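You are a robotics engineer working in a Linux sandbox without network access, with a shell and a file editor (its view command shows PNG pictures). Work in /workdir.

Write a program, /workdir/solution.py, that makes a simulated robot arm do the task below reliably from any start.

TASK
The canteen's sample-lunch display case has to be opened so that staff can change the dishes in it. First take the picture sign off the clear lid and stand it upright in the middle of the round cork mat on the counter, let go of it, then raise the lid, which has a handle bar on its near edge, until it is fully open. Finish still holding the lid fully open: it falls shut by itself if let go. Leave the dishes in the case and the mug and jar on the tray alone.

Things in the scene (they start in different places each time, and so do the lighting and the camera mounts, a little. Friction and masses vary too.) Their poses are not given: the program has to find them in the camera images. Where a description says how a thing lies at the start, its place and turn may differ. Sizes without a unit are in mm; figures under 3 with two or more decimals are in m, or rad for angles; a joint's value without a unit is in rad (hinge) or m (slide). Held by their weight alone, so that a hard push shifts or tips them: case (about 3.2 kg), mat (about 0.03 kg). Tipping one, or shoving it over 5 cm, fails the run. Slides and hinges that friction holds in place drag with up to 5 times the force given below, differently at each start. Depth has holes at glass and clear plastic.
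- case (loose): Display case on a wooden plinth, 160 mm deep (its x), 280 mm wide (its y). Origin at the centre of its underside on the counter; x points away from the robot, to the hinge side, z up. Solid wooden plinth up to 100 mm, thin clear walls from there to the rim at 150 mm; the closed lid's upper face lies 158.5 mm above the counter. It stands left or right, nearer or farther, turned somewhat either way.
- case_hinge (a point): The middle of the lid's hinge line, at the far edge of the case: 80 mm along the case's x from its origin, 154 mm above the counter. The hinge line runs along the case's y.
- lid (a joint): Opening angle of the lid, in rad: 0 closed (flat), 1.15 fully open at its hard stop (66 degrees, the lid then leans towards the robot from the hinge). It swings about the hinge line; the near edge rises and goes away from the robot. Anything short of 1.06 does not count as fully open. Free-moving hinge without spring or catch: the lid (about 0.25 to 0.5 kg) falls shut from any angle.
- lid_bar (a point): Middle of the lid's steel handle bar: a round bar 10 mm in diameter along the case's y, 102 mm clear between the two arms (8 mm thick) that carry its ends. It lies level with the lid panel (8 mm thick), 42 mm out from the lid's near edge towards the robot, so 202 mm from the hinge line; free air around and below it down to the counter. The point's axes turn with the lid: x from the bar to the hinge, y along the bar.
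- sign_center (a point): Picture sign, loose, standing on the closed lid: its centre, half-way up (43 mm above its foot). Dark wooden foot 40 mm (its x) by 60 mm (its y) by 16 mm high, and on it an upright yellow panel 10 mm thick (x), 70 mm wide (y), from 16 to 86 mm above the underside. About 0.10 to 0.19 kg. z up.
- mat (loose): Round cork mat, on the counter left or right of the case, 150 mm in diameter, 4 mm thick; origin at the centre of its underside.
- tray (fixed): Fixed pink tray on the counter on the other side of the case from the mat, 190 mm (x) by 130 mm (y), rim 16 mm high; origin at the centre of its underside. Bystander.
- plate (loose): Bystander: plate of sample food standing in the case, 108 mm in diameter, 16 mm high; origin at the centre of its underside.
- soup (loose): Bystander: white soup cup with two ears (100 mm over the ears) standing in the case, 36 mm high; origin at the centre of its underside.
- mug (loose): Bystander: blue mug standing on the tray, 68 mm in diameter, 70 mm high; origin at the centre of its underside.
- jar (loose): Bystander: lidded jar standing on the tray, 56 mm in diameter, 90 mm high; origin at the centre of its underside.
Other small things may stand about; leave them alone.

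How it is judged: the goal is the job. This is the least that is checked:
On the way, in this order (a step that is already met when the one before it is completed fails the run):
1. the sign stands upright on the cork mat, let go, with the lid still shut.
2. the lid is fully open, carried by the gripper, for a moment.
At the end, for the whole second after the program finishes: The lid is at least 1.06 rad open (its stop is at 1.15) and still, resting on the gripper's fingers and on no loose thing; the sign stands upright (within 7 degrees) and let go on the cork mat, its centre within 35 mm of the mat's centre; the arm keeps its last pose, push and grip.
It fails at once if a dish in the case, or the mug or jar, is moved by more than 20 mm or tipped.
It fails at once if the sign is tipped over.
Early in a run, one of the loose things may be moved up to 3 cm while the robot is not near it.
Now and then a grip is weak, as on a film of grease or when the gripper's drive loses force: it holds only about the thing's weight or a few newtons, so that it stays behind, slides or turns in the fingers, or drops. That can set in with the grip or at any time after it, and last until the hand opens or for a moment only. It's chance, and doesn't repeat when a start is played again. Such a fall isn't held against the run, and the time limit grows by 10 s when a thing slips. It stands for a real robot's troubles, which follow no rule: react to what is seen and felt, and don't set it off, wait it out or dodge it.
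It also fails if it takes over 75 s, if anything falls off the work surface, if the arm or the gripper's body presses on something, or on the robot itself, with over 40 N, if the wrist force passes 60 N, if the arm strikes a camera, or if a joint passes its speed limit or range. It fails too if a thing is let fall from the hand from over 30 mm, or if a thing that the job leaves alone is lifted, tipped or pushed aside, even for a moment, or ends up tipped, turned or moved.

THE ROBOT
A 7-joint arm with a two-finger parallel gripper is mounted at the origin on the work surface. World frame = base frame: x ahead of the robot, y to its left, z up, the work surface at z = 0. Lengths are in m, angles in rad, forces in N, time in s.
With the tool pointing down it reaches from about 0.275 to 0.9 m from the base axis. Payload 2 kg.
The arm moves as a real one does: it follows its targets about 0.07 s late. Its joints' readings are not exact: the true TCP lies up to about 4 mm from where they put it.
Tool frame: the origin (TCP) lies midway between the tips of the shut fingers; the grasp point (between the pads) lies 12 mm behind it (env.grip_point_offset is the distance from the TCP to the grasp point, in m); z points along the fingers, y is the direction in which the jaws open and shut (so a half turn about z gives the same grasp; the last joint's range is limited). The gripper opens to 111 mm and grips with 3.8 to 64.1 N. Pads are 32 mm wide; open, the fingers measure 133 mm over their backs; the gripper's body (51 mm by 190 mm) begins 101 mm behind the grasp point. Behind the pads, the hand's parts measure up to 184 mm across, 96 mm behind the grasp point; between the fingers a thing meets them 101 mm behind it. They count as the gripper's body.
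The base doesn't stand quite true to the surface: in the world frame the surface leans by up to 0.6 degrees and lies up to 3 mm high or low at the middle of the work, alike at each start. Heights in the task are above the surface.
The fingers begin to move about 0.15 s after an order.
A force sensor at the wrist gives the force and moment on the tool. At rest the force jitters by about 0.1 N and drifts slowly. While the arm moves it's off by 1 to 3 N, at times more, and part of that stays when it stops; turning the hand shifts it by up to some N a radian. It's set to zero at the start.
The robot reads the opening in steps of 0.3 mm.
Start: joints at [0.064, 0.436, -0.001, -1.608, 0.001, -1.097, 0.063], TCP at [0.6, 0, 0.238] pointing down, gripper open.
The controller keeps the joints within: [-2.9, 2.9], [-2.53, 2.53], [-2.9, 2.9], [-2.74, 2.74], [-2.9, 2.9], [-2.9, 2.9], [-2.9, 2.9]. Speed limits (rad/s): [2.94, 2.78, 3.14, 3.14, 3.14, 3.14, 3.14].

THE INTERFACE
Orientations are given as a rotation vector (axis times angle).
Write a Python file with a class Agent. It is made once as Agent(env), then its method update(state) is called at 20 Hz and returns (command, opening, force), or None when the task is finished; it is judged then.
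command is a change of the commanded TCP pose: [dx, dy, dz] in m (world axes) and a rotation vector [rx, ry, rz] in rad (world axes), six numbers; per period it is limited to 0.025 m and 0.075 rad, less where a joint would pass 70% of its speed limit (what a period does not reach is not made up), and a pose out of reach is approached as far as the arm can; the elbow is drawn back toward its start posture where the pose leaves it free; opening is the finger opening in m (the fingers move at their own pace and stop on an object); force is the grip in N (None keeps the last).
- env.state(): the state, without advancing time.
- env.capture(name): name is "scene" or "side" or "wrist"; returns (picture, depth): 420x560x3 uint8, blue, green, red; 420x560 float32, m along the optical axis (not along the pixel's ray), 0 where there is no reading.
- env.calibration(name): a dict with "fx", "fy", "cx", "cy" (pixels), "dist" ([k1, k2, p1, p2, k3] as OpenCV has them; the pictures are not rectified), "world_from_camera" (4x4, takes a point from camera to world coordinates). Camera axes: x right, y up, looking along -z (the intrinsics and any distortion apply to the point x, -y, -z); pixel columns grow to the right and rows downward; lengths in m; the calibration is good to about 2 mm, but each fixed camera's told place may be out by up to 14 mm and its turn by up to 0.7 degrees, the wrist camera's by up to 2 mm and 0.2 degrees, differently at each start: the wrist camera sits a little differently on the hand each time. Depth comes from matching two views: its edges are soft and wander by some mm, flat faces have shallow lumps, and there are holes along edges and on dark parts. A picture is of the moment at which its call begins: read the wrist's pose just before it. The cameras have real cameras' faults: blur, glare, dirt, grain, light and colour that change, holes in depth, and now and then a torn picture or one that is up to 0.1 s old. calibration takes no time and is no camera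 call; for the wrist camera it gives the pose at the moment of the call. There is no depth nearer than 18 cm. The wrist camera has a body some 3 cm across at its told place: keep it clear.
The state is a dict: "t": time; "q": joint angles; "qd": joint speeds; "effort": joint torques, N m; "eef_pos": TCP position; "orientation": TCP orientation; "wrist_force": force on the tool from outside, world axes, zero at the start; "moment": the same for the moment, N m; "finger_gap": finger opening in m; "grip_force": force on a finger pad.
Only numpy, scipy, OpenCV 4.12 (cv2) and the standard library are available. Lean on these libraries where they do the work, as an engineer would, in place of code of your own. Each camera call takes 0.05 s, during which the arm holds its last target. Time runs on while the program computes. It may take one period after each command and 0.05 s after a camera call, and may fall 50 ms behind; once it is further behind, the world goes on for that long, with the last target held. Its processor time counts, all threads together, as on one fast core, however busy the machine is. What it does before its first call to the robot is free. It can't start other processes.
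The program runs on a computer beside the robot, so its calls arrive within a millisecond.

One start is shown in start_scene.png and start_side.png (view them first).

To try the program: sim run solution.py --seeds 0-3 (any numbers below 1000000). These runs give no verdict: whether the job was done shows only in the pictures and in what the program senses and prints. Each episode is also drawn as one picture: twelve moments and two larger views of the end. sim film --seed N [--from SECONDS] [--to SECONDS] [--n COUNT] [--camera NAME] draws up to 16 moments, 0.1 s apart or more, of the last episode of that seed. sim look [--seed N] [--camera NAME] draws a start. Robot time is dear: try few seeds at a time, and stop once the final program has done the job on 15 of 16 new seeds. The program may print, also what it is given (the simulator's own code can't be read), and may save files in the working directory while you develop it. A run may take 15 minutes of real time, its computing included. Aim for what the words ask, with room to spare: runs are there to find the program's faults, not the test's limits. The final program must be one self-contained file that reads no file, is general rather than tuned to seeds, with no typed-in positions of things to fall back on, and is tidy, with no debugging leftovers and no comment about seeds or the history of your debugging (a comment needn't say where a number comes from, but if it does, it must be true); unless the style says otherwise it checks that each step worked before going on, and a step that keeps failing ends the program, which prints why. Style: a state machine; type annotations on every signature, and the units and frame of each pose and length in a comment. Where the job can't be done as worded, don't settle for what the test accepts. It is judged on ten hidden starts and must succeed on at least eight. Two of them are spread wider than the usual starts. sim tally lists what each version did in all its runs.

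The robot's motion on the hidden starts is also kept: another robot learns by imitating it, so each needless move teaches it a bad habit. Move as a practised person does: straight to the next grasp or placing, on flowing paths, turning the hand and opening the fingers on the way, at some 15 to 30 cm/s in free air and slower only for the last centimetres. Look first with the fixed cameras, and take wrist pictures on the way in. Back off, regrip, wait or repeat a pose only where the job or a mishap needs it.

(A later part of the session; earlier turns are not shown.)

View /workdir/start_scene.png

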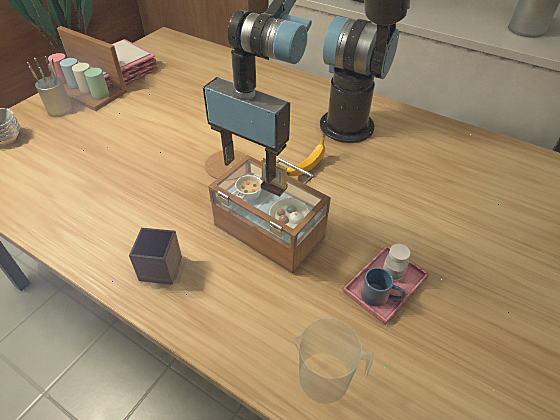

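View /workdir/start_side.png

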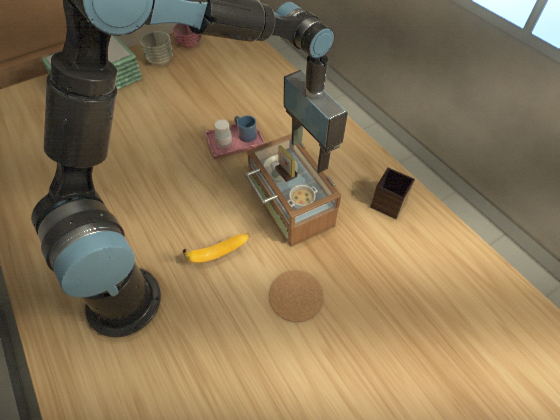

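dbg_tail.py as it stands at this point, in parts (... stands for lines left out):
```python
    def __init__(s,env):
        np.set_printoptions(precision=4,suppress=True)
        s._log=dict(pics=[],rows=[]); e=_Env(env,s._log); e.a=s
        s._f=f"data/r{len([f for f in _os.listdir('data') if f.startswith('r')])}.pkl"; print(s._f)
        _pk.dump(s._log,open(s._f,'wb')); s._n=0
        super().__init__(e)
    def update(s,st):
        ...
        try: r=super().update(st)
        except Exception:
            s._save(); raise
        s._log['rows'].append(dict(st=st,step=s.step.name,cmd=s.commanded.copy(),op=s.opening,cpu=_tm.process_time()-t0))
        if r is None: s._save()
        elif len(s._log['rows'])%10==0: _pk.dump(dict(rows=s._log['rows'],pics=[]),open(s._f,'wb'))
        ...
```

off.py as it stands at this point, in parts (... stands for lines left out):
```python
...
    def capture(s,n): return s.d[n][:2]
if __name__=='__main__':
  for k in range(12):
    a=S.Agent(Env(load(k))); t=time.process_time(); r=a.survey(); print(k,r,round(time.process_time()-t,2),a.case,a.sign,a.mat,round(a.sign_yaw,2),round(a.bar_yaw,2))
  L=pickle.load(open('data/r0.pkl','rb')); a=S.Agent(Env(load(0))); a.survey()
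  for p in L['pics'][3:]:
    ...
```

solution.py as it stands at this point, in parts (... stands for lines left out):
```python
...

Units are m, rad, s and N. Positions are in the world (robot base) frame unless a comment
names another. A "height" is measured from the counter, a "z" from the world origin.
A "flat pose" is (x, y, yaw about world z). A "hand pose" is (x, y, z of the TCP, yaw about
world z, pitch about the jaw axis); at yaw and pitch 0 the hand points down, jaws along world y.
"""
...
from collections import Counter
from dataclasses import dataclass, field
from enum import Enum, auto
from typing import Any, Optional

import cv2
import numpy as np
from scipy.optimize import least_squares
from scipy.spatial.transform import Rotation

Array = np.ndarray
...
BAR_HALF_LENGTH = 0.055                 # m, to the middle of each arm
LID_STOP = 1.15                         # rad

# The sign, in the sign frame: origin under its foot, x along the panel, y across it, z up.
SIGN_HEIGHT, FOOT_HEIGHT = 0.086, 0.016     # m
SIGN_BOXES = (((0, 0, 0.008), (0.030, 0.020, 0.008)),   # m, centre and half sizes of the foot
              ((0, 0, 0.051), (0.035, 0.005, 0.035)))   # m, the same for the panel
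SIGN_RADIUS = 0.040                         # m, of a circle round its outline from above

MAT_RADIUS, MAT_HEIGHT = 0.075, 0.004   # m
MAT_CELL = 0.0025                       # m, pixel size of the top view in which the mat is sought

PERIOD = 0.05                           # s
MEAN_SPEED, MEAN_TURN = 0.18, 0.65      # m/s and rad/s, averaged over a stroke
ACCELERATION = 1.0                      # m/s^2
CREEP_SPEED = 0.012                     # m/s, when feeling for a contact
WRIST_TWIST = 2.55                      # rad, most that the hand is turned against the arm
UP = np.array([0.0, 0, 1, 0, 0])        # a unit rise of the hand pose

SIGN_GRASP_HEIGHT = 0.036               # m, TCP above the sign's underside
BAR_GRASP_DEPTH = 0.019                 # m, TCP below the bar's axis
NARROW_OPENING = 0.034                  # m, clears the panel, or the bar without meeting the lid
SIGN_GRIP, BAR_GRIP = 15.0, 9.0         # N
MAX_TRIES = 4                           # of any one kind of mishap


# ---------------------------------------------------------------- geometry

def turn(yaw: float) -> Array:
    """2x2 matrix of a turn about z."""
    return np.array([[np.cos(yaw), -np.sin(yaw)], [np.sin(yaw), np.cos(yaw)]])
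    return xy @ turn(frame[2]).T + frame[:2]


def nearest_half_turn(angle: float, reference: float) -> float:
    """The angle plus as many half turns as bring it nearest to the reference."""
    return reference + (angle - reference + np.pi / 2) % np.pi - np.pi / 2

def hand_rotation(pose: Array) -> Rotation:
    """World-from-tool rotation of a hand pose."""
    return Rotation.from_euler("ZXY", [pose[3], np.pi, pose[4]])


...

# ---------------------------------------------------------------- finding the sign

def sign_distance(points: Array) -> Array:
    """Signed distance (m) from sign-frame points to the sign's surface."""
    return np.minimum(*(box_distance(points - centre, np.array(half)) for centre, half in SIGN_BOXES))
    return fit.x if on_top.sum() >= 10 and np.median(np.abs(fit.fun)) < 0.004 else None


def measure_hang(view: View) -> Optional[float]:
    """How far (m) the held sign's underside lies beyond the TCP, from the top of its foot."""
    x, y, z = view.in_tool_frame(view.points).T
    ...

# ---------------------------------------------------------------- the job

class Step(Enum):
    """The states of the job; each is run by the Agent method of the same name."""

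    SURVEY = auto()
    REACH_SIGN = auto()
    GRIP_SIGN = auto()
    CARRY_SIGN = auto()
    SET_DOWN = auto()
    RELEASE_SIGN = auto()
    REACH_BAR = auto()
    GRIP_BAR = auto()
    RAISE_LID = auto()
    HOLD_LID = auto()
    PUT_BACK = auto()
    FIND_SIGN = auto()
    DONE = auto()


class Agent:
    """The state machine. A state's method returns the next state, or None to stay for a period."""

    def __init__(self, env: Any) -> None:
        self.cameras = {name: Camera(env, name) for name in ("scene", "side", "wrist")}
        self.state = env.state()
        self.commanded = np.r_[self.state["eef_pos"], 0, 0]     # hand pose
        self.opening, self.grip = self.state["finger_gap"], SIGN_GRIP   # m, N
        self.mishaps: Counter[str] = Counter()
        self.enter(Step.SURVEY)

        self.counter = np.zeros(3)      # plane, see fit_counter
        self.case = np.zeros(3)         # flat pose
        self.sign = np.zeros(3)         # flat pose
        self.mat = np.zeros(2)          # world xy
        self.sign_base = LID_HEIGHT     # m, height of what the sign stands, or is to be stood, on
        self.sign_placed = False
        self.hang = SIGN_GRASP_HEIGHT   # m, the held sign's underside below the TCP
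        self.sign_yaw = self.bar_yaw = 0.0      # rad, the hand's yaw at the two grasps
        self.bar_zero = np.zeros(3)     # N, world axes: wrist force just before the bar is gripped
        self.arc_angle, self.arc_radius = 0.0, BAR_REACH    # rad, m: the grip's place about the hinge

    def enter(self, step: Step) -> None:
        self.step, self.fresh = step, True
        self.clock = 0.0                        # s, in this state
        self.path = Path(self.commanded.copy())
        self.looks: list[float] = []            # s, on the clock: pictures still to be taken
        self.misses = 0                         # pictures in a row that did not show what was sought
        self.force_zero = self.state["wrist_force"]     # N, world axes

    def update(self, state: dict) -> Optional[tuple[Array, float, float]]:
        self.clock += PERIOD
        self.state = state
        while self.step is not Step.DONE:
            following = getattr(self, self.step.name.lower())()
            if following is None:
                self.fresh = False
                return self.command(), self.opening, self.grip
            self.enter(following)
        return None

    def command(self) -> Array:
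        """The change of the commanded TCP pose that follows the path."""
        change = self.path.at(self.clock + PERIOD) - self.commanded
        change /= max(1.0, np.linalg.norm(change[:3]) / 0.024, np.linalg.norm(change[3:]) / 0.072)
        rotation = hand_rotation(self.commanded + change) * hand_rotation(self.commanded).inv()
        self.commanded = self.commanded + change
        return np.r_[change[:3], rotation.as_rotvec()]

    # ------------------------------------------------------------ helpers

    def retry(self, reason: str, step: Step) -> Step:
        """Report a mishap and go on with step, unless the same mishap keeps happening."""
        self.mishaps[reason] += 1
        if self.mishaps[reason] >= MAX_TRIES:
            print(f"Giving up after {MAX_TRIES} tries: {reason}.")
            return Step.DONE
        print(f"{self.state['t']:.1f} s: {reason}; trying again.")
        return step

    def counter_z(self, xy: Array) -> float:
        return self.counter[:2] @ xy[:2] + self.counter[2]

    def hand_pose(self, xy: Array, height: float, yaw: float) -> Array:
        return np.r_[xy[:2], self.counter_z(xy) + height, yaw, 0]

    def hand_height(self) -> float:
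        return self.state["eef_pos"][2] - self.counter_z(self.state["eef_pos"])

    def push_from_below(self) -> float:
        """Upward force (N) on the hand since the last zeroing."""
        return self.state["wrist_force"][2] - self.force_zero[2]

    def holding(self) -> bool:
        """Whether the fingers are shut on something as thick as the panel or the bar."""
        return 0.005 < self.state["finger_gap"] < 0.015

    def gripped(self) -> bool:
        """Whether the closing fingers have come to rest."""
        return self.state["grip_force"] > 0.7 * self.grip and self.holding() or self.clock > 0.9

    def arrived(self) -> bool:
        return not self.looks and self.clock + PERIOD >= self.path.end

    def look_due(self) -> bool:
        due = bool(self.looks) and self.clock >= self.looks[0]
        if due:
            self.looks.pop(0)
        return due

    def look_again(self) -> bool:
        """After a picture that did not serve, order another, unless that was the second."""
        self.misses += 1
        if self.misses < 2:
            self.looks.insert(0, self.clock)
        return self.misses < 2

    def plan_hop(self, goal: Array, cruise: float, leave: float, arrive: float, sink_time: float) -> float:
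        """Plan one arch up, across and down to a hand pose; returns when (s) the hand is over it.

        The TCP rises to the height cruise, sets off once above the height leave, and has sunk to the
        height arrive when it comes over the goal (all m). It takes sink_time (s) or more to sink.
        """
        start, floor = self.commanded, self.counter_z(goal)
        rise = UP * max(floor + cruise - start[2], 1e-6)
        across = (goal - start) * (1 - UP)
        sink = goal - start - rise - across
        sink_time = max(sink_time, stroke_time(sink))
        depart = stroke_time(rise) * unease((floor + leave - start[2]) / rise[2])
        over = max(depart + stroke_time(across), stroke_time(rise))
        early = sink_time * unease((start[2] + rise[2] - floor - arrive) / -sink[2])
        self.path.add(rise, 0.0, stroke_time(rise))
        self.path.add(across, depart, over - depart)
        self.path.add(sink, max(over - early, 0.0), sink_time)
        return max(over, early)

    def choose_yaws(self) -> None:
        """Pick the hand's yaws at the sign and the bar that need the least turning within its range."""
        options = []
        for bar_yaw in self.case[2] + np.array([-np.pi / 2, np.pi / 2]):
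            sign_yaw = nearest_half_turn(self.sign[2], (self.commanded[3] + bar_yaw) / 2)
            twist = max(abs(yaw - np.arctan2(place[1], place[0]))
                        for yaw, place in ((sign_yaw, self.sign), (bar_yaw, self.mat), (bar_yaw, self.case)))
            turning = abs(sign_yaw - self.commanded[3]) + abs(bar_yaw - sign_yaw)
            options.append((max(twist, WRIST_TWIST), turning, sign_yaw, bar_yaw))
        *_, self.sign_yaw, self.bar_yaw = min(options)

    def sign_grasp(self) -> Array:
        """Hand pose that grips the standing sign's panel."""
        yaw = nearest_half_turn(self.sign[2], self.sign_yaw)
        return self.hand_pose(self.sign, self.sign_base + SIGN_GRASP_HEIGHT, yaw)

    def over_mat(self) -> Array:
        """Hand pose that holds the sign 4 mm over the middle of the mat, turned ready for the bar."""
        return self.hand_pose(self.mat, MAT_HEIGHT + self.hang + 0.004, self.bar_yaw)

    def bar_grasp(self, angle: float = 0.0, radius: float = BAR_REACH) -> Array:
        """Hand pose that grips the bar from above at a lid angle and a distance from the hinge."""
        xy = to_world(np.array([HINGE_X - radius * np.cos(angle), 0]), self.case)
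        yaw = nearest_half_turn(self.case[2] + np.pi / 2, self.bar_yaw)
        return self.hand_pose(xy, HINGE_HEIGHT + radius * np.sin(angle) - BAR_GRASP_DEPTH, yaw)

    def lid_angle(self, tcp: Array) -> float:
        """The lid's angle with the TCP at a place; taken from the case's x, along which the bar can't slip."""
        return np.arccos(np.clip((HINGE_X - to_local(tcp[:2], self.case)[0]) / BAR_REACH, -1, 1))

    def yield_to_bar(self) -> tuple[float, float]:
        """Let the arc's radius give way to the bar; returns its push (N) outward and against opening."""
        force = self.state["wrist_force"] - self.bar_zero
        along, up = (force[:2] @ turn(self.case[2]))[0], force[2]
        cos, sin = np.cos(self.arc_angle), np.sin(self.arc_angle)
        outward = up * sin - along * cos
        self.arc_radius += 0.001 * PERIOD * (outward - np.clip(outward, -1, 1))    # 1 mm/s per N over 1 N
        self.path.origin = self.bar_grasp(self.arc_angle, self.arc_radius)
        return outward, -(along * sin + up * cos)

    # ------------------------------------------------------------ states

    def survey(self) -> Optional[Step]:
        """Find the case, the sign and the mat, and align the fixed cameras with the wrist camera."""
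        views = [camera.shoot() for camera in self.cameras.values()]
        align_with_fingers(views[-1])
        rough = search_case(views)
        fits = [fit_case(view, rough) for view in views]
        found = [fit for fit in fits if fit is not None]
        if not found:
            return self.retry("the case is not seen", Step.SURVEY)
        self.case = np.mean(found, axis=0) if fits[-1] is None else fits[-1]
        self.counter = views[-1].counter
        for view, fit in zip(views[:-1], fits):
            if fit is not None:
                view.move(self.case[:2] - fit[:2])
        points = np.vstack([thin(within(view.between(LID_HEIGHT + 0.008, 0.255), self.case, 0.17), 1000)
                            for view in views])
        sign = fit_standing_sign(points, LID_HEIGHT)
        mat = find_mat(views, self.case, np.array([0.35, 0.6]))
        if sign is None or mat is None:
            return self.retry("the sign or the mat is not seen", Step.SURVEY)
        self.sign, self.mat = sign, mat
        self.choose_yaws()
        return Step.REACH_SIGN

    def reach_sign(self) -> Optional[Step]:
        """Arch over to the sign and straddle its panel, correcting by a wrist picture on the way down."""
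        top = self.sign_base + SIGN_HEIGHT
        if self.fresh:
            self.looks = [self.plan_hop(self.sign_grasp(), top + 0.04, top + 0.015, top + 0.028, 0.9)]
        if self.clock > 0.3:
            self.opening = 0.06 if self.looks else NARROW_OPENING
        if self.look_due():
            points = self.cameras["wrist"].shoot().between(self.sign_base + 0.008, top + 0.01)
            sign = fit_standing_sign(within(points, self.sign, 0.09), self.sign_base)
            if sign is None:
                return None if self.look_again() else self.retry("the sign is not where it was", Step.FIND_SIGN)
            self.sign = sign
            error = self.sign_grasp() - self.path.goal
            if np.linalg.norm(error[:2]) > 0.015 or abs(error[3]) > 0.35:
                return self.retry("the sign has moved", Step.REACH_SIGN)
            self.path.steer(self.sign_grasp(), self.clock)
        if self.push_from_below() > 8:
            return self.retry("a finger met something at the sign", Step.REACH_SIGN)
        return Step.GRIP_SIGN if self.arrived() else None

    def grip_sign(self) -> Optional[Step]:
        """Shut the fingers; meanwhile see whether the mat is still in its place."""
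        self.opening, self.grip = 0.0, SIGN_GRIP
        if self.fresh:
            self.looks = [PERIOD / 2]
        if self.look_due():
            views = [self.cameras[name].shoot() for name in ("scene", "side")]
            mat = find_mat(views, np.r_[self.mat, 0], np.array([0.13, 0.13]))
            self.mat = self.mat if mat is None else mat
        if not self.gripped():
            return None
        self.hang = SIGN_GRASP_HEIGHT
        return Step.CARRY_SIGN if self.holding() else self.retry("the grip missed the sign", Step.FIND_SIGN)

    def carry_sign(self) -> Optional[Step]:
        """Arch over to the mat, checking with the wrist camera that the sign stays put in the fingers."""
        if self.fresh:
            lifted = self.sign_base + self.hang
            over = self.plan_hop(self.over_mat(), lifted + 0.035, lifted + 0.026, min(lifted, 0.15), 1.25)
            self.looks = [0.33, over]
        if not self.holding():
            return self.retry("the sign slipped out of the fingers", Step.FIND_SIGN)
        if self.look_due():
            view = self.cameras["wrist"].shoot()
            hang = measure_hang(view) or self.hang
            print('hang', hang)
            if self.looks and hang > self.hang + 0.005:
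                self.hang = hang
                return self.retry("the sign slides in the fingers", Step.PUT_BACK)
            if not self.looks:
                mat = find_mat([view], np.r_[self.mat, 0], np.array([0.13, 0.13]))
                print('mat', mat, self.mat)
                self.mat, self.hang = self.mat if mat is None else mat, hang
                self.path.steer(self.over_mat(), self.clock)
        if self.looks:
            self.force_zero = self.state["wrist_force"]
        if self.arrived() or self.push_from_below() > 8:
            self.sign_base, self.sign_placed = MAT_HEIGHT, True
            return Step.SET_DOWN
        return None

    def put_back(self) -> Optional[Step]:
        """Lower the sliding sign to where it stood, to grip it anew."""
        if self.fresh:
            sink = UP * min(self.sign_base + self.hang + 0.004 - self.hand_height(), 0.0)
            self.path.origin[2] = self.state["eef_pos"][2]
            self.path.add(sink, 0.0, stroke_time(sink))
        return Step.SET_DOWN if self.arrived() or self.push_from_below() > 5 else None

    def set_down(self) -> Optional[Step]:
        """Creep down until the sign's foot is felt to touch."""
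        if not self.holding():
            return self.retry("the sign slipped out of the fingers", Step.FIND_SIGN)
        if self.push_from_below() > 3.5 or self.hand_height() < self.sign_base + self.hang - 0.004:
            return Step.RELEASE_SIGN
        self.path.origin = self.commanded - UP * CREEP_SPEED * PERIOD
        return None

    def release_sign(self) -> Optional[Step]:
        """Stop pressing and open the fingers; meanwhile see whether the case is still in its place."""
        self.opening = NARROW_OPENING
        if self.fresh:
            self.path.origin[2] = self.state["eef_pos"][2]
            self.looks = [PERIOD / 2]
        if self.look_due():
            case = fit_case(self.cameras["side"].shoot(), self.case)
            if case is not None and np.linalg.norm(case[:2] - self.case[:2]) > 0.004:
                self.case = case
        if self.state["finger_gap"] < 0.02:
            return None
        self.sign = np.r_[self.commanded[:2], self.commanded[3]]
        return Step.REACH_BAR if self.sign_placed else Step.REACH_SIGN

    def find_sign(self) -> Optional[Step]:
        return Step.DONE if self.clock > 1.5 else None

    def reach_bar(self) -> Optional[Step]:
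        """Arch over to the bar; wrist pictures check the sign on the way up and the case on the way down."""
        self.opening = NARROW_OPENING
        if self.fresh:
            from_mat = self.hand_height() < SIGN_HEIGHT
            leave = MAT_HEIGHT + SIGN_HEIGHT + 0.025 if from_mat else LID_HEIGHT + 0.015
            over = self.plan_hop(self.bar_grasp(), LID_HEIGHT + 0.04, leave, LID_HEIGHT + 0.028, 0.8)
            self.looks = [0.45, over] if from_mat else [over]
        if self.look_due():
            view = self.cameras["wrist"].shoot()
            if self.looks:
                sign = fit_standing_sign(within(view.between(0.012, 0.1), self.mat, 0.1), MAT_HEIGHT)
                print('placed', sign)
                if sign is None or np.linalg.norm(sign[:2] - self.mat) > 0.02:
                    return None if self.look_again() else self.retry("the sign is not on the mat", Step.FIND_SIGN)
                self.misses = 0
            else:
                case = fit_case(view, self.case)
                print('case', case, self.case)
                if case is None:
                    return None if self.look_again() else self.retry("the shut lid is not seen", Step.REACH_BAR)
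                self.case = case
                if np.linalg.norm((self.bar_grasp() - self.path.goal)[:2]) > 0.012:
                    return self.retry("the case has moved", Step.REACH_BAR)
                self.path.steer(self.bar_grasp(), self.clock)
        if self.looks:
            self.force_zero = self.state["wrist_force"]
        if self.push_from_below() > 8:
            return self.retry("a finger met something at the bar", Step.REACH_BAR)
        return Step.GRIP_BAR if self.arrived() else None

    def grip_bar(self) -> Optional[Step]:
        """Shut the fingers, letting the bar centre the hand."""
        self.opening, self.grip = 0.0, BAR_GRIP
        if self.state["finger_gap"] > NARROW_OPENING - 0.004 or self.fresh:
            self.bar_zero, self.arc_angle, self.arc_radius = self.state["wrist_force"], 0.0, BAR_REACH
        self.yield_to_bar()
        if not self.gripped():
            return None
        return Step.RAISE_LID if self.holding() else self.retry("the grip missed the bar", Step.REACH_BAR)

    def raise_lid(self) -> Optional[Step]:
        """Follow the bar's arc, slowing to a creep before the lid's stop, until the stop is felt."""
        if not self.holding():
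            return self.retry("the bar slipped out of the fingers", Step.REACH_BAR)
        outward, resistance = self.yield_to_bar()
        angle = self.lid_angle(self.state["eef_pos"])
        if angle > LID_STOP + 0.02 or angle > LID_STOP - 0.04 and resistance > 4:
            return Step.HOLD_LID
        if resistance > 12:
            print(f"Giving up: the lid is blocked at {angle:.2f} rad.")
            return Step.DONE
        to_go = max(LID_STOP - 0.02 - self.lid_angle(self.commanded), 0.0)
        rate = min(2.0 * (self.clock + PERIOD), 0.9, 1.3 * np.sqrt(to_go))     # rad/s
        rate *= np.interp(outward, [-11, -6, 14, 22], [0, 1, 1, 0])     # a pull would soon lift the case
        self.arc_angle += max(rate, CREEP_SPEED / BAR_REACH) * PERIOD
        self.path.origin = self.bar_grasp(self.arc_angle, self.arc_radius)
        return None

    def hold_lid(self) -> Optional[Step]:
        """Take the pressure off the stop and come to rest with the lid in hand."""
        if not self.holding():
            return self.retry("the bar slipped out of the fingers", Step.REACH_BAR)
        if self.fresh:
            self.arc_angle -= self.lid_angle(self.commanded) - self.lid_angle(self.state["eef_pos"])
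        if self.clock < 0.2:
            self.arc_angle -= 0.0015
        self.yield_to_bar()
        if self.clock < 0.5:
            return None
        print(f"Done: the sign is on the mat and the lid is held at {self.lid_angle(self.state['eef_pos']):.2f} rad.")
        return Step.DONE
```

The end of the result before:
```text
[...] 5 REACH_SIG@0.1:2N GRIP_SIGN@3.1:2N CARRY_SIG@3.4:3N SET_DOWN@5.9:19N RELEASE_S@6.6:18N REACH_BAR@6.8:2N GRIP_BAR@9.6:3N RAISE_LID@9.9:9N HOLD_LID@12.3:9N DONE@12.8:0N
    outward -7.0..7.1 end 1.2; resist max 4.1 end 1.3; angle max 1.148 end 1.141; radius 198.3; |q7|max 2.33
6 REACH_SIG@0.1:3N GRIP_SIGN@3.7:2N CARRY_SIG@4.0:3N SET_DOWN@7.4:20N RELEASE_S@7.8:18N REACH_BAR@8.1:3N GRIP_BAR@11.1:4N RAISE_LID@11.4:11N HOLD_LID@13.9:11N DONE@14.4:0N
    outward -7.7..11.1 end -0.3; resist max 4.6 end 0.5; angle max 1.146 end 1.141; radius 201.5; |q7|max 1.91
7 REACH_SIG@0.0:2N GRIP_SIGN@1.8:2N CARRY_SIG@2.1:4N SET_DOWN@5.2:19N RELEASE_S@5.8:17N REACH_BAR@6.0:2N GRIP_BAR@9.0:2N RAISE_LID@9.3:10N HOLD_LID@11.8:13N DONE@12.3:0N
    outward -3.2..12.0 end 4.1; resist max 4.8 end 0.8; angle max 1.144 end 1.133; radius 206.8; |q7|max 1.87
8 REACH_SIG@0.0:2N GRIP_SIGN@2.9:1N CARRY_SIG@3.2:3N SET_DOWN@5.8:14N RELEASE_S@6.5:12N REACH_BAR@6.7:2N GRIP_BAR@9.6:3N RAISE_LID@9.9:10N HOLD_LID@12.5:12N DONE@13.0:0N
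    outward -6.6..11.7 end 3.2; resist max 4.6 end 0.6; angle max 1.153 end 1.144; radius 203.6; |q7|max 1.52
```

```bash
cd /workdir; cp solution.py v2_solution.txt; python3 - <<'E'
s=open('solution.py').read()
def rep(a,b):
    global s
    assert s.count(a)==1,(s.count(a),a); s=s.replace(a,b)
def span(a,b,new):
    global s
    i=s.index(a); j=s.index(b,i) if b else len(s); s=s[:i]+new+s[j:]
span('A "flat pose"','"""\nfrom','''A "flat pose" is (x, y, yaw about world z). A "hand pose" is (x, y, z of the TCP, yaw, pitch,
roll); with all three angles 0 the hand points down with its jaws along world y.
''')
rep('from scipy.spatial.transform','from scipy.spatial import KDTree\nfrom scipy.spatial.transform')
span('# The sign, in the sign frame','MAT_RADIUS,','''# The sign, in the sign frame: origin at its centre, x along the panel, y across it, z to its top.
SIGN_HEIGHT, FOOT_HEIGHT = 0.086, 0.016     # m
SIGN_BOXES = np.array([[(0, 0, -0.035), (0.030, 0.020, 0.008)],     # m, centre and half sizes: foot
                       [(0, 0, 0.008), (0.035, 0.005, 0.035)]])     # m, the same: panel
SIGN_RADIUS = 0.055                         # m, of a ball round it

''')
span('PERIOD = 0.05','\n\n# ---------------------------------------------------------------- geometry','''PERIOD = 0.05                           # s
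MEAN_SPEED, MEAN_TURN = 0.18, 0.85      # m/s and rad/s, averaged over a stroke
ACCELERATION = 1.0                      # m/s^2
CREEP_SPEED = 0.012                     # m/s, when feeling for a contact
BUMP_FORCE = 8.0                        # N, ends a descent
WRIST_TWIST = 2.55                      # rad, most that the hand is turned against the arm
UP = np.array([0.0, 0, 1, 0, 0, 0])     # a unit rise of the hand pose

BAR_GRASP_DEPTH = 0.019                 # m, TCP below the bar's axis
BAR_WIDTH = 0.010                       # m
FINGER_ROOM = 0.024                     # m, opening beyond a thing's width just before and after a grip
BAR_GRIP, SET_DOWN_GRIP = 9.0, 6.0      # N
MAX_TRIES = 4                           # of any one kind of mishap
''')
rep('''Rotation.from_euler("ZXY", [pose[3], np.pi, pose[4]])''','''Rotation.from_euler("ZYX", pose[3:] + [0, 0, np.pi])''')
span('def sign_distance(','def measure_hang','''@dataclass(frozen=True)
class Rest:
    """A way in which the sign rests. Its flat pose has y along the jaws and x towards a fallen top."""

    spin: float     # rad, turn of the sign about its own z
    tip: float      # rad, then about the flat pose's y
    width: float    # m, between the jaws
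    grip: float     # N
    grasps: tuple[tuple[float, float], ...]     # best first: TCP above the underside (m), hand's lean (rad)

    @cached_property
    def rotation(self) -> Array:
        """3x3, the flat pose's frame from the sign frame."""
        return Rotation.from_euler("zy", [self.spin, self.tip]).as_matrix()

    @cached_property
    def extent(self) -> tuple[float, float]:
        """How far (m) the sign reaches below and above its centre."""
        middles, halves = SIGN_BOXES[:, 0] @ self.rotation[2], SIGN_BOXES[:, 1] @ np.abs(self.rotation[2])
        return (halves - middles).max(), (halves + middles).max()

    def distance(self, points: Array) -> Array:
        """Signed distance (m) to the sign from points in its flat pose's frame, z above its support."""
        local = (points - [0, 0, self.extent[0]]) @ self.rotation
        return np.minimum(*(box_distance(local - centre, half) for centre, half in SIGN_BOXES))


STANDING = Rest(0.0, 0.0, 0.010, 15.0, ((0.036, 0.0), (0.062, 0.0)))
ON_EDGE = Rest(0.0, np.pi / 2, 0.010, 25.0, ((0.040, 0.8), (0.040, 0.45)))
ON_FACE = Rest(np.pi / 2, 1.78, 0.070, 30.0, ((0.032, 0.8), (0.032, 0.55)))


@dataclass
class Sign:
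    pose: Array         # flat pose of its centre
    base: float         # m, height of what it rests on
    rest: Rest = STANDING
    misfit: float = 0.0     # mean robust error of the fit that found it

    @property
    def top(self) -> float:
        """Height (m) of its highest point."""
        return self.base + sum(self.rest.extent)


def fit_sign(points: Array, base: float, rest: Rest) -> Optional[Sign]:
    """The sign in the densest cluster of the points, if it rests so at the height base (m)."""
    points, top = points - [0, 0, base], sum(rest.extent)
    points = points[(points[:, 2] > 0.008) & (points[:, 2] < SIGN_HEIGHT + 0.008)]
    upper = thin(points[points[:, 2] > 0.3 * top], 400)[:, :2]
    if len(upper) < 30:
        return None
    close = np.linalg.norm(upper[:, None] - upper, axis=-1) < 0.04
    upper = within(upper, upper[close[close.sum(1).argmax()]].mean(0), SIGN_RADIUS)
    dx, dy, x, y = cv2.fitLine(upper.astype(np.float32), cv2.DIST_HUBER, 0.004, 1e-4, 1e-3).ravel()
    near = thin(within(points, np.array([x, y]), SIGN_RADIUS + 0.005), 400)

    def local(pose: Array) -> Array:
        return np.c_[to_local(near[:, :2], pose), near[:, 2]]

    def misfit(distances: Array) -> Array:
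        return np.log1p((distances / 0.002) ** 2).mean(-1)

    turns = np.linspace(0, 2 * np.pi, 1 if rest is STANDING else 16, endpoint=False)
    poses = np.array([(x, y, np.arctan2(dy, dx) + extra) for extra in turns])
    slides = np.mgrid[-0.024:0.025:0.004, -0.004:0.005:0.004, 0:1].reshape(3, -1).T     # m, along each pose
    errors = np.array([misfit(rest.distance(local(pose) - slides[:, None])) for pose in poses])
    pose, slide = np.unravel_index(errors.argmin(), errors.shape)
    guess = np.r_[to_world(slides[slide, :2], poses[pose]), poses[pose, 2]]
    fit = least_squares(lambda trial: rest.distance(local(trial)), guess, loss="cauchy", f_scale=0.002,
                        x_scale=[1, 1, 30], ftol=1e-4, max_nfev=20)
    on_top = (np.abs(fit.fun) < 0.005) & (near[:, 2] > top - 0.012)
    if on_top.sum() < 8 or np.median(np.abs(fit.fun)) > 0.004:
        return None
    return Sign(fit.x, base, rest, float(misfit(fit.fun)))


''')
rep('from typing','from functools import cached_property\nfrom typing')
span('class Step(Enum)',None,'''class Step(Enum):
    """The states of the job; each is run by the Agent method of the same name."""

    SURVEY = auto()
    REACH_SIGN = auto()
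    GRIP_SIGN = auto()
    CARRY_SIGN = auto()
    SET_DOWN = auto()
    RELEASE_SIGN = auto()
    REACH_BAR = auto()
    GRIP_BAR = auto()
    RAISE_LID = auto()
    HOLD_LID = auto()
    HALT = auto()       # this state and the next two follow only on a mishap
    PUT_BACK = auto()
    FIND_SIGN = auto()
    DONE = auto()


class Agent:
    """The state machine. A state's method returns the next state, or None to stay for a period."""

    def __init__(self, env: Any) -> None:
        self.cameras = {name: Camera(env, name) for name in ("scene", "side", "wrist")}
        self.state = env.state()
        self.commanded = self.measured_pose(0.0)    # hand pose
        self.opening, self.grip = self.state["finger_gap"], STANDING.grip   # m, N
        self.mishaps: Counter[str] = Counter()
        self.after_halt = Step.SURVEY
        self.enter(Step.SURVEY)

        # Filled in by the survey and kept up to date on the way.
        self.counter = np.zeros(3)          # plane, see fit_counter
        self.clutter = np.zeros((0, 3))     # m, x, y and height of points on the other things
        self.case = np.zeros(3)             # flat pose
        self.mat = np.zeros(2)              # m, world xy of its centre
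        self.sign = Sign(np.zeros(3), LID_HEIGHT)
        self.grasp = STANDING.grasps[0]
        self.hang = self.grasp[0]           # m, the sign's underside below the TCP when held upright
        self.sign_yaw = self.bar_yaw = 0.0  # rad, roughly the hand's yaw at the two grasps
        self.bar_zero = np.zeros(3)         # N, world axes: wrist force just before the bar is gripped
        self.arc_angle, self.arc_radius = 0.0, BAR_REACH    # rad, m: the grip's place about the hinge

    def enter(self, step: Step) -> None:
        self.step, self.fresh = step, True
        self.clock = 0.0                # s, in this state, not counting the pauses for pictures
        self.path = Path(self.commanded.copy())
        self.looks: list[float] = []    # s, on the clock: pictures still to be taken
        self.misses = 0                 # pictures in a row that did not show what was sought
        self.force_zero = self.state["wrist_force"]     # N, world axes

    def update(self, state: dict) -> Optional[tuple[Array, float, float]]:
        self.state = state
        while self.step is not Step.DONE:
            following = getattr(self, self.step.name.lower())()
            if following is None:
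                self.fresh, self.clock = False, self.clock + PERIOD
                return self.command(), self.opening, self.grip
            self.enter(following)
        return None

    def command(self) -> Array:
        """The change of the commanded TCP pose that follows the path, within the limits of a period."""
        change = self.path.at(self.clock) - self.commanded
        change /= max(1.0, np.linalg.norm(change[:3]) / 0.024, np.linalg.norm(change[3:]) / 0.072)
        rotation = hand_rotation(self.commanded + change) * hand_rotation(self.commanded).inv()
        self.commanded = self.commanded + change
        return np.r_[change[:3], rotation.as_rotvec()]

    def retry(self, reason: str, step: Step) -> Step:
        """Report a mishap, halt and go on with step, unless the same mishap keeps happening."""
        self.mishaps[reason] += 1
        if self.mishaps[reason] >= MAX_TRIES:
            print(f"Giving up after {MAX_TRIES} tries: {reason}.")
            return Step.DONE
        print(f"At {self.state['t']:.1f} s {reason}; trying again.")
        self.after_halt = step
        return Step.HALT

    # ------------------------------------------------------------ what the robot senses

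    def measured_pose(self, near_yaw: float) -> Array:
        """The hand pose that the joints report, its yaw within half a turn of near_yaw."""
        angles = (Rotation.from_rotvec(self.state["orientation"]) * hand_rotation(np.zeros(6))).as_euler("ZYX")
        angles[0] = near_yaw + (angles[0] - near_yaw + np.pi) % (2 * np.pi) - np.pi
        return np.r_[self.state["eef_pos"], angles]

    def off_course(self) -> bool:
        """Whether a hand that should be over its goal by now is not."""
        error = self.measured_pose(self.commanded[3]) - self.commanded
        return np.linalg.norm(error[:2]) > 0.012 or np.linalg.norm(error[3:]) > 0.08

    def counter_z(self, xy: Array) -> float:
        return self.counter[:2] @ xy[:2] + self.counter[2]

    def hand_height(self) -> float:
        return self.state["eef_pos"][2] - self.counter_z(self.state["eef_pos"])

    def case_distance(self, xy: Array) -> Array:
        """Signed distance (m), seen from above, from world xy to the case."""
        return box_distance(to_local(xy[..., :2], self.case), CASE_HALF)

    def push_from_below(self) -> float:
        """Upward force (N) on the hand since the last zeroing."""
        return self.state["wrist_force"][2] - self.force_zero[2]

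    def holding(self, width: float) -> bool:
        """Whether the fingers are shut on something of about that width (m)."""
        return 0.5 * width < self.state["finger_gap"] < width + 0.006

    def fingers_shut(self, width: float) -> bool:
        """Whether the closing fingers grip that width (m), or have had all the time they need."""
        return (self.state["grip_force"] > 0.7 * self.grip and self.holding(width)) or self.clock > 0.8

    def sign_on_mat(self, sign: Optional[Sign]) -> bool:
        return (sign is not None and sign.rest is STANDING and sign.base == MAT_HEIGHT
                and np.linalg.norm(sign.pose[:2] - self.mat) < 0.02)

    def update_mat(self, views: list[View]) -> None:
        mat = find_mat(views, np.r_[self.mat, 0], np.array([0.13, 0.13]))
        if mat is not None:
            self.mat = mat

    def look_due(self) -> bool:
        due = bool(self.looks) and self.clock >= self.looks[0]
        if due:
            self.looks.pop(0)
        return due

    def look_again(self, reason: str, step: Step) -> Optional[Step]:
        """After a picture that did not serve, order another; a second such picture is a mishap."""
        self.misses += 1
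        self.looks.insert(0, self.clock)
        return None if self.misses < 2 else self.retry(reason, step)

    # ------------------------------------------------------------ where the hand goes

    def hand_pose(self, xy: Array, height: float, yaw: float, pitch: float = 0.0) -> Array:
        return np.r_[xy[:2], self.counter_z(xy) + height, yaw, pitch, 0]

    def arrived(self) -> bool:
        return not self.looks and self.clock + PERIOD >= self.path.end

    def plan_hop(self, goal: Array, leave: float, arrive: float, load: float, sink_time: float) -> float:
        """Plan one arch up, across and down to a hand pose; returns when (s) the hand is over it.

        The TCP sets off once above the height leave and has sunk to the height arrive when it comes
        over the goal (m); near the case it keeps a load that reaches load (m) below it over the lid.
        It takes sink_time (s) or more to sink.
        """
        start, floor = self.commanded, self.counter_z(goal)
        by_case = self.case_distance(np.linspace(start, goal, 12)) < 0.1
        over_lid = np.where(by_case, LID_HEIGHT + load + 0.025, 0.0)
        leave, arrive = max(leave, over_lid[0]), max(arrive, over_lid[-1])
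        rise = UP * max(floor + max(leave, arrive, over_lid.max()) + 0.012 - start[2], 1e-6)
        across = (goal - start) * (1 - UP)
        sink = goal - start - rise - across
        sink_time = max(sink_time, stroke_time(sink))
        depart = stroke_time(rise) * unease((floor + leave - start[2]) / rise[2])
        early = sink_time * unease((start[2] + rise[2] - floor - arrive) / -sink[2])
        over = max(depart + stroke_time(across), stroke_time(rise), early)
        self.path.add(rise, 0.0, stroke_time(rise))
        self.path.add(across, depart, over - depart)
        self.path.add(sink, over - early, sink_time)
        return over

    def choose_yaws(self) -> None:
        """Pick the hand's yaws at the sign and the bar that need the least turning within its range."""
        options = []
        for bar_yaw in self.case[2] + np.array([-np.pi / 2, np.pi / 2]):
            sign_yaw = nearest_half_turn(self.sign.pose[2], (self.commanded[3] + bar_yaw) / 2)
            stops = ((sign_yaw, self.sign.pose), (bar_yaw, self.mat), (bar_yaw, self.case))
            twist = max(abs(yaw - bearing(place)) for yaw, place in stops)
            turning = abs(sign_yaw - self.commanded[3]) + abs(bar_yaw - sign_yaw)
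            options.append((max(twist, WRIST_TWIST), turning, sign_yaw, bar_yaw))
        *_, self.sign_yaw, self.bar_yaw = min(options)

    def sign_grasp(self) -> Array:
        """Hand pose that grips the sign's panel; on a fallen sign the hand leans towards its top."""
        sign, (up, lean) = self.sign, self.grasp
        point = sign.rest.rotation[:, 2] * (up - SIGN_HEIGHT / 2)   # m, from its centre, flat pose's axes
        yaw = nearest_half_turn(sign.pose[2], self.sign_yaw)
        return self.hand_pose(to_world(point[:2], sign.pose), sign.base + sign.rest.extent[0] + point[2],
                              yaw, lean * np.cos(yaw - sign.pose[2]))

    def hand_fits(self, pose: Array) -> bool:
        """Whether the open hand and its camera clear the case and the other things at a hand pose."""
        reach = self.sign.rest.width / 2 + 0.03     # m, to the fingers' backs
        blocks = (((-0.016, -reach, -0.1), (0.016, reach, -0.005)),     # m, tool frame: fingers
                  ((-0.026, -0.095, -0.2), (0.026, 0.095, -0.108)),     # body
                  ((-0.04, -0.04, -0.36), (0.1, 0.04, -0.18)))          # wrist and camera
        grid = np.mgrid[0:1:7j, 0:1:7j, 0:1:7j].reshape(3, -1).T
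        points = np.vstack([np.add(low, grid * np.subtract(high, low)) for low, high in blocks])
        points = hand_rotation(pose).apply(points) + pose[:3] - [0, 0, self.counter_z(pose)]
        in_case = (self.case_distance(points) < 0.005) & (points[:, 2] < LID_HEIGHT + 0.002)
        return not in_case.any() and np.sum(KDTree(points).query(self.clutter)[0] < 0.015) < 5

    def over_mat(self) -> Array:
        """Hand pose that holds the sign upright 4 mm over the middle of the mat."""
        height = MAT_HEIGHT + self.hang + 0.004
        if self.sign.rest is STANDING:
            return self.hand_pose(self.mat, height, self.bar_yaw)
        # A sign that is being stood up leaves the hand leaning, which it does away from the case.
        pitch = np.sign(self.sign_grasp()[4]) * (self.grasp[1] - self.sign.rest.tip)
        side = np.sign(to_local(self.mat, self.case)[1])
        return self.hand_pose(self.mat, height, bearing(self.mat) + side * np.sign(pitch) * np.pi / 2, pitch)

    def bar_grasp(self, angle: float = 0.0, radius: float = BAR_REACH) -> Array:
        """Hand pose that grips the bar from above at a lid angle and a distance (m) from the hinge."""
        xy = to_world(np.array([HINGE_X - radius * np.cos(angle), 0]), self.case)
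        yaw = nearest_half_turn(self.case[2] + np.pi / 2, self.bar_yaw)
        return self.hand_pose(xy, HINGE_HEIGHT + radius * np.sin(angle) - BAR_GRASP_DEPTH, yaw)

    def lid_angle(self, tcp: Array) -> float:
        """The lid's angle with the TCP at a place, from the case's x, along which the bar can't slip."""
        return np.arccos(np.clip((HINGE_X - to_local(tcp[:2], self.case)[0]) / BAR_REACH, -1, 1))

    def bar_force(self) -> tuple[float, float]:
        """The bar's push (N) on the hand: outward from the hinge, and against opening."""
        force = self.state["wrist_force"] - self.bar_zero
        along, up = (force[:2] @ turn(self.case[2]))[0], force[2]
        cos, sin = np.cos(self.arc_angle), np.sin(self.arc_angle)
        return up * sin - along * cos, -(along * sin + up * cos)

    def follow_bar(self, rate: float) -> None:
        """Go round the hinge at a rate (rad/s), giving way radially by 1 mm/s for each N over 1 N."""
        outward = self.bar_force()[0]
        self.arc_radius += 0.001 * (outward - np.clip(outward, -1, 1)) * PERIOD
        self.arc_angle += rate * PERIOD
        self.path.origin = self.bar_grasp(self.arc_angle, self.arc_radius)

    # ------------------------------------------------------------ states of the job

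    def survey(self) -> Optional[Step]:
        """Find the case, the sign and the mat, and align the fixed cameras with the wrist camera."""
        views = [camera.shoot() for camera in self.cameras.values()]
        align_with_fingers(views[-1])
        rough = search_case(views)
        fits = [fit_case(view, rough) for view in views]
        found = [fit for fit in fits if fit is not None]
        if not found:
            return self.retry("the case is not seen", Step.SURVEY)
        self.case = np.mean(found, axis=0) if fits[-1] is None else fits[-1]
        self.counter = views[-1].counter
        for view, fit in zip(views[:-1], fits):
            if fit is not None:
                view.move(self.case[:2] - fit[:2])
        clutter = np.vstack([view.between(0.009, 0.13) for view in views[:-1]])
        self.clutter = clutter[self.case_distance(clutter) > 0.015]
        on_lid = [within(view.between(LID_HEIGHT + 0.008, LID_HEIGHT + 0.1), self.case, 0.17) for view in views]
        sign = fit_sign(np.vstack([thin(points, 1000) for points in on_lid]), LID_HEIGHT, STANDING)
        mat = find_mat(views, self.case, np.array([0.35, 0.6]))
        if sign is None or mat is None:
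            return self.retry(f"the {'sign' if sign is None else 'mat'} is not seen", Step.SURVEY)
        self.sign, self.mat = sign, mat
        self.choose_yaws()
        return Step.REACH_SIGN

    def reach_sign(self) -> Optional[Step]:
        """Arch over to the sign and straddle its panel, correcting by a wrist picture on the way down."""
        sign = self.sign
        if self.fresh:
            self.looks = [self.plan_hop(self.sign_grasp(), sign.top + 0.015, sign.top + 0.028, 0.0, 0.9)]
        if self.clock > 0.3:
            self.opening = min(sign.rest.width + FINGER_ROOM * (2 if self.looks else 1), 0.11)
        if self.look_due():
            if self.off_course():
                return self.retry("the hand did not get to the sign", Step.REACH_SIGN)
            points = self.cameras["wrist"].shoot().between(sign.base, sign.top + 0.01)
            if sign.base < LID_HEIGHT:
                points = points[self.case_distance(points) > 0.008]
            seen = fit_sign(within(points, sign.pose, 0.09), sign.base, sign.rest)
            print('sign', seen, sign.pose)
            if seen is None:
                return self.look_again("the sign is not where it was", Step.FIND_SIGN)
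            self.sign = seen
            error = self.sign_grasp() - self.path.goal
            if np.linalg.norm(error[:2]) > 0.015 or abs(error[3]) > 0.35:
                return self.retry("the sign has moved", Step.REACH_SIGN)
            self.path.steer(self.sign_grasp(), self.clock)
        if self.looks:
            self.force_zero = self.state["wrist_force"]
        if self.push_from_below() > BUMP_FORCE:
            return self.retry("a finger met something at the sign", Step.FIND_SIGN)
        return Step.GRIP_SIGN if self.arrived() else None

    def grip_sign(self) -> Optional[Step]:
        """Shut the fingers; meanwhile see whether the mat is still in its place."""
        rest = self.sign.rest
        self.opening, self.grip, self.hang = 0.0, rest.grip, self.grasp[0]
        if self.fresh:
            self.looks = [PERIOD]
        if self.look_due():
            self.update_mat([self.cameras[name].shoot() for name in ("scene", "side")])
        if not self.fingers_shut(rest.width):
            return None
        if not self.holding(rest.width):
            return self.retry("the grip missed the sign", Step.FIND_SIGN)
        return Step.CARRY_SIGN

    def carry_sign(self) -> Optional[Step]:
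        """Arch over to the mat; wrist pictures check the grip after lift-off and the mat on the way down."""
        standing = self.sign.rest is STANDING
        if self.fresh:
            load = self.hang if standing else SIGN_RADIUS + 0.015
            leave = self.sign.base + load + 0.025
            arrive = min(leave, 0.15) if standing else LID_HEIGHT + load
            over = self.plan_hop(self.over_mat(), leave, arrive, load, 1.25 if leave > 0.15 else 0.7)
            self.looks = [0.33, over] if standing else [over]
        if not self.holding(self.sign.rest.width):
            return self.retry("the sign slipped out of the fingers", Step.FIND_SIGN)
        if self.look_due():
            view = self.cameras["wrist"].shoot()
            gripped_at, self.hang = self.hang, (standing and measure_hang(view)) or self.hang
            print('hang', self.hang)
            if self.looks and self.hang > gripped_at + 0.006:
                return self.retry("the sign slid in the fingers", Step.PUT_BACK)
            if not self.looks:
                if self.off_course():
                    return self.retry("the hand did not get to the mat", Step.CARRY_SIGN)
                self.update_mat([view])
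                self.path.steer(self.over_mat(), self.clock)
        if self.looks:
            self.force_zero = self.state["wrist_force"]
        if self.arrived() or self.push_from_below() > BUMP_FORCE:
            self.sign.base = MAT_HEIGHT
            return Step.SET_DOWN
        return None

    def set_down(self) -> Optional[Step]:
        """Creep down, with a light grip on a standing sign, until its foot is felt to touch."""
        if not self.holding(self.sign.rest.width):
            return self.retry("the sign slipped out of the fingers", Step.FIND_SIGN)
        if self.sign.rest is STANDING:
            self.grip = SET_DOWN_GRIP
        too_low = self.hand_height() < self.sign.base + self.hang - 0.005
        if self.push_from_below() > 3.0 or too_low or self.clock > 1.5:
            return Step.RELEASE_SIGN
        self.path.origin = self.commanded - UP * CREEP_SPEED * PERIOD
        return None

    def release_sign(self) -> Optional[Step]:
        """Stop pressing and open the fingers; meanwhile see whether the case is still in its place."""
        width = self.sign.rest.width
        self.opening = width + FINGER_ROOM
        if self.fresh:
            self.path.origin[2] = self.state["eef_pos"][2]
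            self.looks = [PERIOD]
        if self.look_due():
            case = fit_case(self.cameras["side"].shoot(), self.case)
            if case is not None and np.linalg.norm(case[:2] - self.case[:2]) > 0.005:
                self.case = case
        if self.state["finger_gap"] < width + FINGER_ROOM / 2:
            return None if self.clock < 1.0 else self.retry("the fingers did not open", Step.RELEASE_SIGN)
        self.sign = Sign(self.commanded[[0, 1, 3]], self.sign.base)
        return Step.REACH_BAR if self.sign_on_mat(self.sign) else Step.REACH_SIGN

    def reach_bar(self) -> Optional[Step]:
        """Arch over to the bar; wrist pictures check the sign on the way up and the case on the way down."""
        if self.fresh:
            over = self.plan_hop(self.bar_grasp(), self.sign.top + 0.025, LID_HEIGHT + 0.028, 0.0, 0.8)
            self.looks = [0.45, over] if self.hand_height() < self.sign.top else [over]
        if self.hand_height() > self.sign.top + 0.02:
            self.opening = BAR_WIDTH + FINGER_ROOM
        if self.look_due():
            view = self.cameras["wrist"].shoot()
            if self.looks:
                seen = fit_sign(within(view.between(0.0, 0.1), self.mat, MAT_RADIUS), MAT_HEIGHT, STANDING)
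                print('placed', seen, self.mat)
                if not self.sign_on_mat(seen):
                    return self.look_again("the sign is not seen standing on the mat", Step.FIND_SIGN)
                self.misses = 0
            else:
                case = fit_case(view, self.case)
                print('case', case, self.case)
                if case is None:
                    return self.look_again("the shut lid is not seen", Step.REACH_BAR)
                self.case = case
                if self.off_course() or np.linalg.norm((self.bar_grasp() - self.path.goal)[:2]) > 0.012:
                    return self.retry("the hand is not over the bar", Step.REACH_BAR)
                self.path.steer(self.bar_grasp(), self.clock)
        if self.looks:
            self.force_zero = self.state["wrist_force"]
        if self.push_from_below() > BUMP_FORCE:
            return self.retry("a finger met something at the bar", Step.REACH_BAR)
        return Step.GRIP_BAR if self.arrived() else None

    def grip_bar(self) -> Optional[Step]:
        """Shut the fingers, letting the bar centre the hand."""
        self.opening, self.grip = 0.0, BAR_GRIP
        if self.fresh or self.state["finger_gap"] > BAR_WIDTH + FINGER_ROOM - 0.004:
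            self.bar_zero, self.arc_angle, self.arc_radius = self.state["wrist_force"], 0.0, BAR_REACH
        if not self.fingers_shut(BAR_WIDTH):
            self.follow_bar(0.0)
            return None
        if not self.holding(BAR_WIDTH):
            return self.retry("the grip missed the bar", Step.REACH_BAR)
        return Step.RAISE_LID

    def raise_lid(self) -> Optional[Step]:
        """Follow the bar's arc, slowing to a creep before the lid's stop, until the stop is felt."""
        if not self.holding(BAR_WIDTH):
            return self.retry("the bar slipped out of the fingers", Step.REACH_BAR)
        outward, resistance = self.bar_force()
        angle = self.lid_angle(self.state["eef_pos"])
        if angle > LID_STOP + 0.02 or (angle > LID_STOP - 0.04 and resistance > 4):
            return Step.HOLD_LID
        if resistance > 12 or self.clock > 10:
            print(f"Giving up: the lid is blocked at {angle:.2f} rad.")
            return Step.DONE
        to_go = max(LID_STOP - 0.02 - self.lid_angle(self.commanded), 0.0)
        rate = min(2.0 * (self.clock + PERIOD), 0.9, 1.3 * np.sqrt(to_go))     # rad/s
        rate *= np.interp(outward, [-11, -6, 14, 22], [0, 1, 1, 0])     # a pull would soon lift the case
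        self.follow_bar(max(rate, CREEP_SPEED / BAR_REACH))
        return None

    def hold_lid(self) -> Optional[Step]:
        """Take the pressure off the stop and come to rest with the lid in hand."""
        if not self.holding(BAR_WIDTH):
            return self.retry("the bar slipped out of the fingers", Step.REACH_BAR)
        angle = self.lid_angle(self.state["eef_pos"])
        if self.fresh:
            self.arc_angle -= self.lid_angle(self.commanded) - angle
        self.follow_bar(-0.03 if self.clock < 0.18 else 0.0)
        if self.clock < 0.5:
            return None
        print(f"Done: the sign stands on the mat and the lid is held open at {angle:.2f} rad.")
        return Step.DONE

    # ------------------------------------------------------------ states after a mishap

    def halt(self) -> Optional[Step]:
        """Come to rest, and take the hand's true pose as the start of the next move."""
        if self.fresh and self.push_from_below() > BUMP_FORCE:
            self.path.origin[2] = self.state["eef_pos"][2] + 0.003
        if self.clock < 0.3:
            return None
        self.commanded = self.measured_pose(self.commanded[3])
        return self.after_halt

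    def put_back(self) -> Optional[Step]:
        """Lower the sliding sign to where it stood, to grip it anew."""
        if self.fresh:
            self.hang = measure_hang(self.cameras["wrist"].shoot()) or self.hang
            sink = UP * min(self.sign.base + self.hang + 0.002 - self.hand_height(), 0.0)
            self.path.add(sink, 0.0, stroke_time(sink))
        return Step.SET_DOWN if self.arrived() or self.push_from_below() > BUMP_FORCE else None

    def find_sign(self) -> Optional[Step]:
        """Lift the empty hand clear, find how and where the sign now rests, and choose a grasp."""
        if self.fresh:
            self.opening = min(self.state["finger_gap"] + FINGER_ROOM, 0.11)
            support = LID_HEIGHT if self.case_distance(self.commanded) < SIGN_RADIUS else MAT_HEIGHT
            rise = UP * max(support + SIGN_HEIGHT + 0.04 - self.hand_height(), 0.0)
            self.path.add(rise, 0.25, max(stroke_time(rise), 0.4))
        if self.clock < self.path.end + 0.15:
            return None
        points = np.vstack([thin(within(camera.shoot().between(0.009, LID_HEIGHT + 0.1), self.commanded, 0.35),
                                 6000) for camera in self.cameras.values()])
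        on_lid = points[(self.case_distance(points) < 0.03) & (points[:, 2] > LID_HEIGHT + 0.008)]
        beside = points[(self.case_distance(points) > 0.012) & (points[:, 2] < 0.1)]
        beside = beside[KDTree(self.clutter).query(beside, distance_upper_bound=0.012)[0] > 0.012]
        on_mat = len(within(beside, self.mat, MAT_RADIUS)) > len(beside) / 2
        fits = [fit_sign(cluster, base, rest) for rest in (STANDING, ON_EDGE, ON_FACE)
                for cluster, base in ((on_lid, LID_HEIGHT), (beside, MAT_HEIGHT if on_mat else 0.0))]
        print(len(on_lid), len(beside), [f and (f.pose, f.base, f.rest.tip, round(f.misfit, 2)) for f in fits])
        if not any(fits):
            return self.retry("the sign is not seen", Step.FIND_SIGN)
        self.sign = min(filter(None, fits), key=lambda fit: fit.misfit)
        if self.sign_on_mat(self.sign):
            return Step.REACH_BAR
        self.choose_yaws()
        if self.sign.rest is not STANDING:
            self.sign_yaw = nearest_half_turn(self.sign.pose[2], bearing(self.sign.pose))
        for self.grasp in self.sign.rest.grasps:
            if self.hand_fits(self.sign_grasp()):
                return Step.REACH_SIGN
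        print("Giving up: the sign lies where the hand can't get at it.")
        return Step.DONE
''')
rep('''def nearest_half_turn(''','''def bearing(xy: Array) -> float:
    """Direction (rad about world z) from the robot's base to world xy."""
    return np.arctan2(xy[1], xy[0])


def nearest_half_turn(''')
open('solution.py','w').write(s)
E
sed -i 's/a.sign,a.mat/a.sign.pose,round(a.sign.misfit,2),a.mat/' off.py; python3 off.py | grep -v -e score -e pad; python3 -c "
import solution as S
for r in (S.STANDING,S.ON_EDGE,S.ON_FACE): print(r.extent, r.rotation.round(2))"
python3 - <<'E'
s=open('/workdir/dbg_tail.py').read()
s=s.replace("s._f=f\"data/r{len([f for f in _os.listdir('data') if f.startswith('r')])}.pkl\"; print(s._f)\n        _pk.dump(s._log,open(s._f,'wb')); s._n=0",
"""k=0
        while True:
            try: open(f'data/r{k}.pkl','x').close(); break
            except FileExistsError: k+=1
        s._f=f'data/r{k}.pkl'; print(s._f); s._n=None""")
s=s.replace("        s._log['rows'].append(","""        if FAULT and r is not None:
            step,at,dur=FAULT
            if s._n is None and s.step.name==step and s.clock>=at: s._n=st['t']; print('FAULT at',st['t'])
            if s._n is not None and st['t']<s._n+dur: r=(r[0],0.0125,r[2])
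        s._log['rows'].append(""")
open('/workdir/dbg_tail.py','w').write(s)
E
cat > go.sh <<'E'
cd /workdir; (cat solution.py; echo "FAULT=${2:-None}"; cat dbg_tail.py) > dbg.py; sim run dbg.py --seeds $1
E
```

```text
0 Step.REACH_SIGN 0.52 [0.6    0.1039 0.3354] [0.5983 0.1291 0.0646] 0.42 [ 0.6452 -0.1927] 0.06 -1.24
1 Step.REACH_SIGN 0.5 [0.5936 0.0018 0.3401] [ 0.6292 -0.0335  1.3319] 0.44 [ 0.5615 -0.4021] 1.33 1.91
2 Step.REACH_SIGN 0.52 [0.6079 0.0611 0.1175] [0.5935 0.1147 0.1173] 0.51 [ 0.5703 -0.2605] 0.12 -1.45
3 Step.REACH_SIGN 0.5 [0.5775 0.026  0.1733] [ 0.5758  0.1095 -0.1355] 0.45 [ 0.5718 -0.2897] -0.14 -1.4
4 Step.REACH_SIGN 0.5 [ 0.604   0.0515 -0.1014] [0.5847 0.1323 1.5117] 0.43 [ 0.5278 -0.2775] 1.51 1.47
5 Step.REACH_SIGN 0.5 [0.5735 0.1597 0.1755] [ 0.5441  0.225  -1.1087] 0.5 [0.3511 0.397 ] -1.11 -1.4
6 Step.REACH_SIGN 0.5 [ 0.5579 -0.0446  0.1631] [ 0.5405 -0.0172  0.366 ] 0.44 [0.4188 0.277 ] 0.37 1.73
7 Step.REACH_SIGN 0.51 [0.5482 0.1157 0.2062] [0.5086 0.1367 1.1248] 0.46 [0.4642 0.4072] 1.12 1.78
8 Step.REACH_SIGN 0.49 [ 0.5403 -0.0419  0.1436] [0.5116 0.0116 1.5166] 0.38 [0.4202 0.3171] 1.52 1.71
9 Step.REACH_SIGN 0.5 [0.5489 0.1276 0.5088] [ 0.492   0.1785 -0.6185] 0.78 [0.3877 0.3497] -0.62 -1.06
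10 Step.REACH_SIGN 0.5 [ 0.5631 -0.1211 -0.3386] [ 0.54   -0.1904 -0.322 ] 0.45 [ 0.378  -0.3608] -0.32 1.23
11 Step.REACH_SIGN 0.51 [ 0.5909 -0.0561 -0.6426] [ 0.621  -0.0531 -1.07  ] 0.52 [0.6411 0.3029] -1.07 0.93
REACH_SIGN None [0.599  0.1036 0.3349] [0.4838 0.0636] 0.007 0.01
CARRY_SIGN 0.03621009533514429 [0.5996 0.1028 0.3349] [0.4843 0.0627] 0.007 0.012
CARRY_SIGN 0.03623687663717915 [0.5995 0.103  0.3322] [0.4842 0.0632] 0.008 0.012
CARRY_SIGN 0.03619224735821945 None None 0.008 0.0
REACH_BAR None None None 0.008 0.0
REACH_BAR None [0.5994 0.1028 0.3406] [0.4844 0.0621] 0.007 0.011
(np.float64(0.043000000000000003), np.float64(0.043000000000000003)) [[1. 0. 0.]
 [0. 1. 0.]
 [0. 0. 1.]]
(np.float64(0.03500000000000001), np.float64(0.03500000000000001)) [[ 0.  0.  1.]
 [ 0.  1.  0.]
 [-1.  0.  0.]]
(np.float64(0.013956545092723736), np.float64(0.0284942152053386)) [[-0.    0.21  0.98]
 [ 1.    0.    0.  ]
 [-0.    0.98 -0.21]]
```

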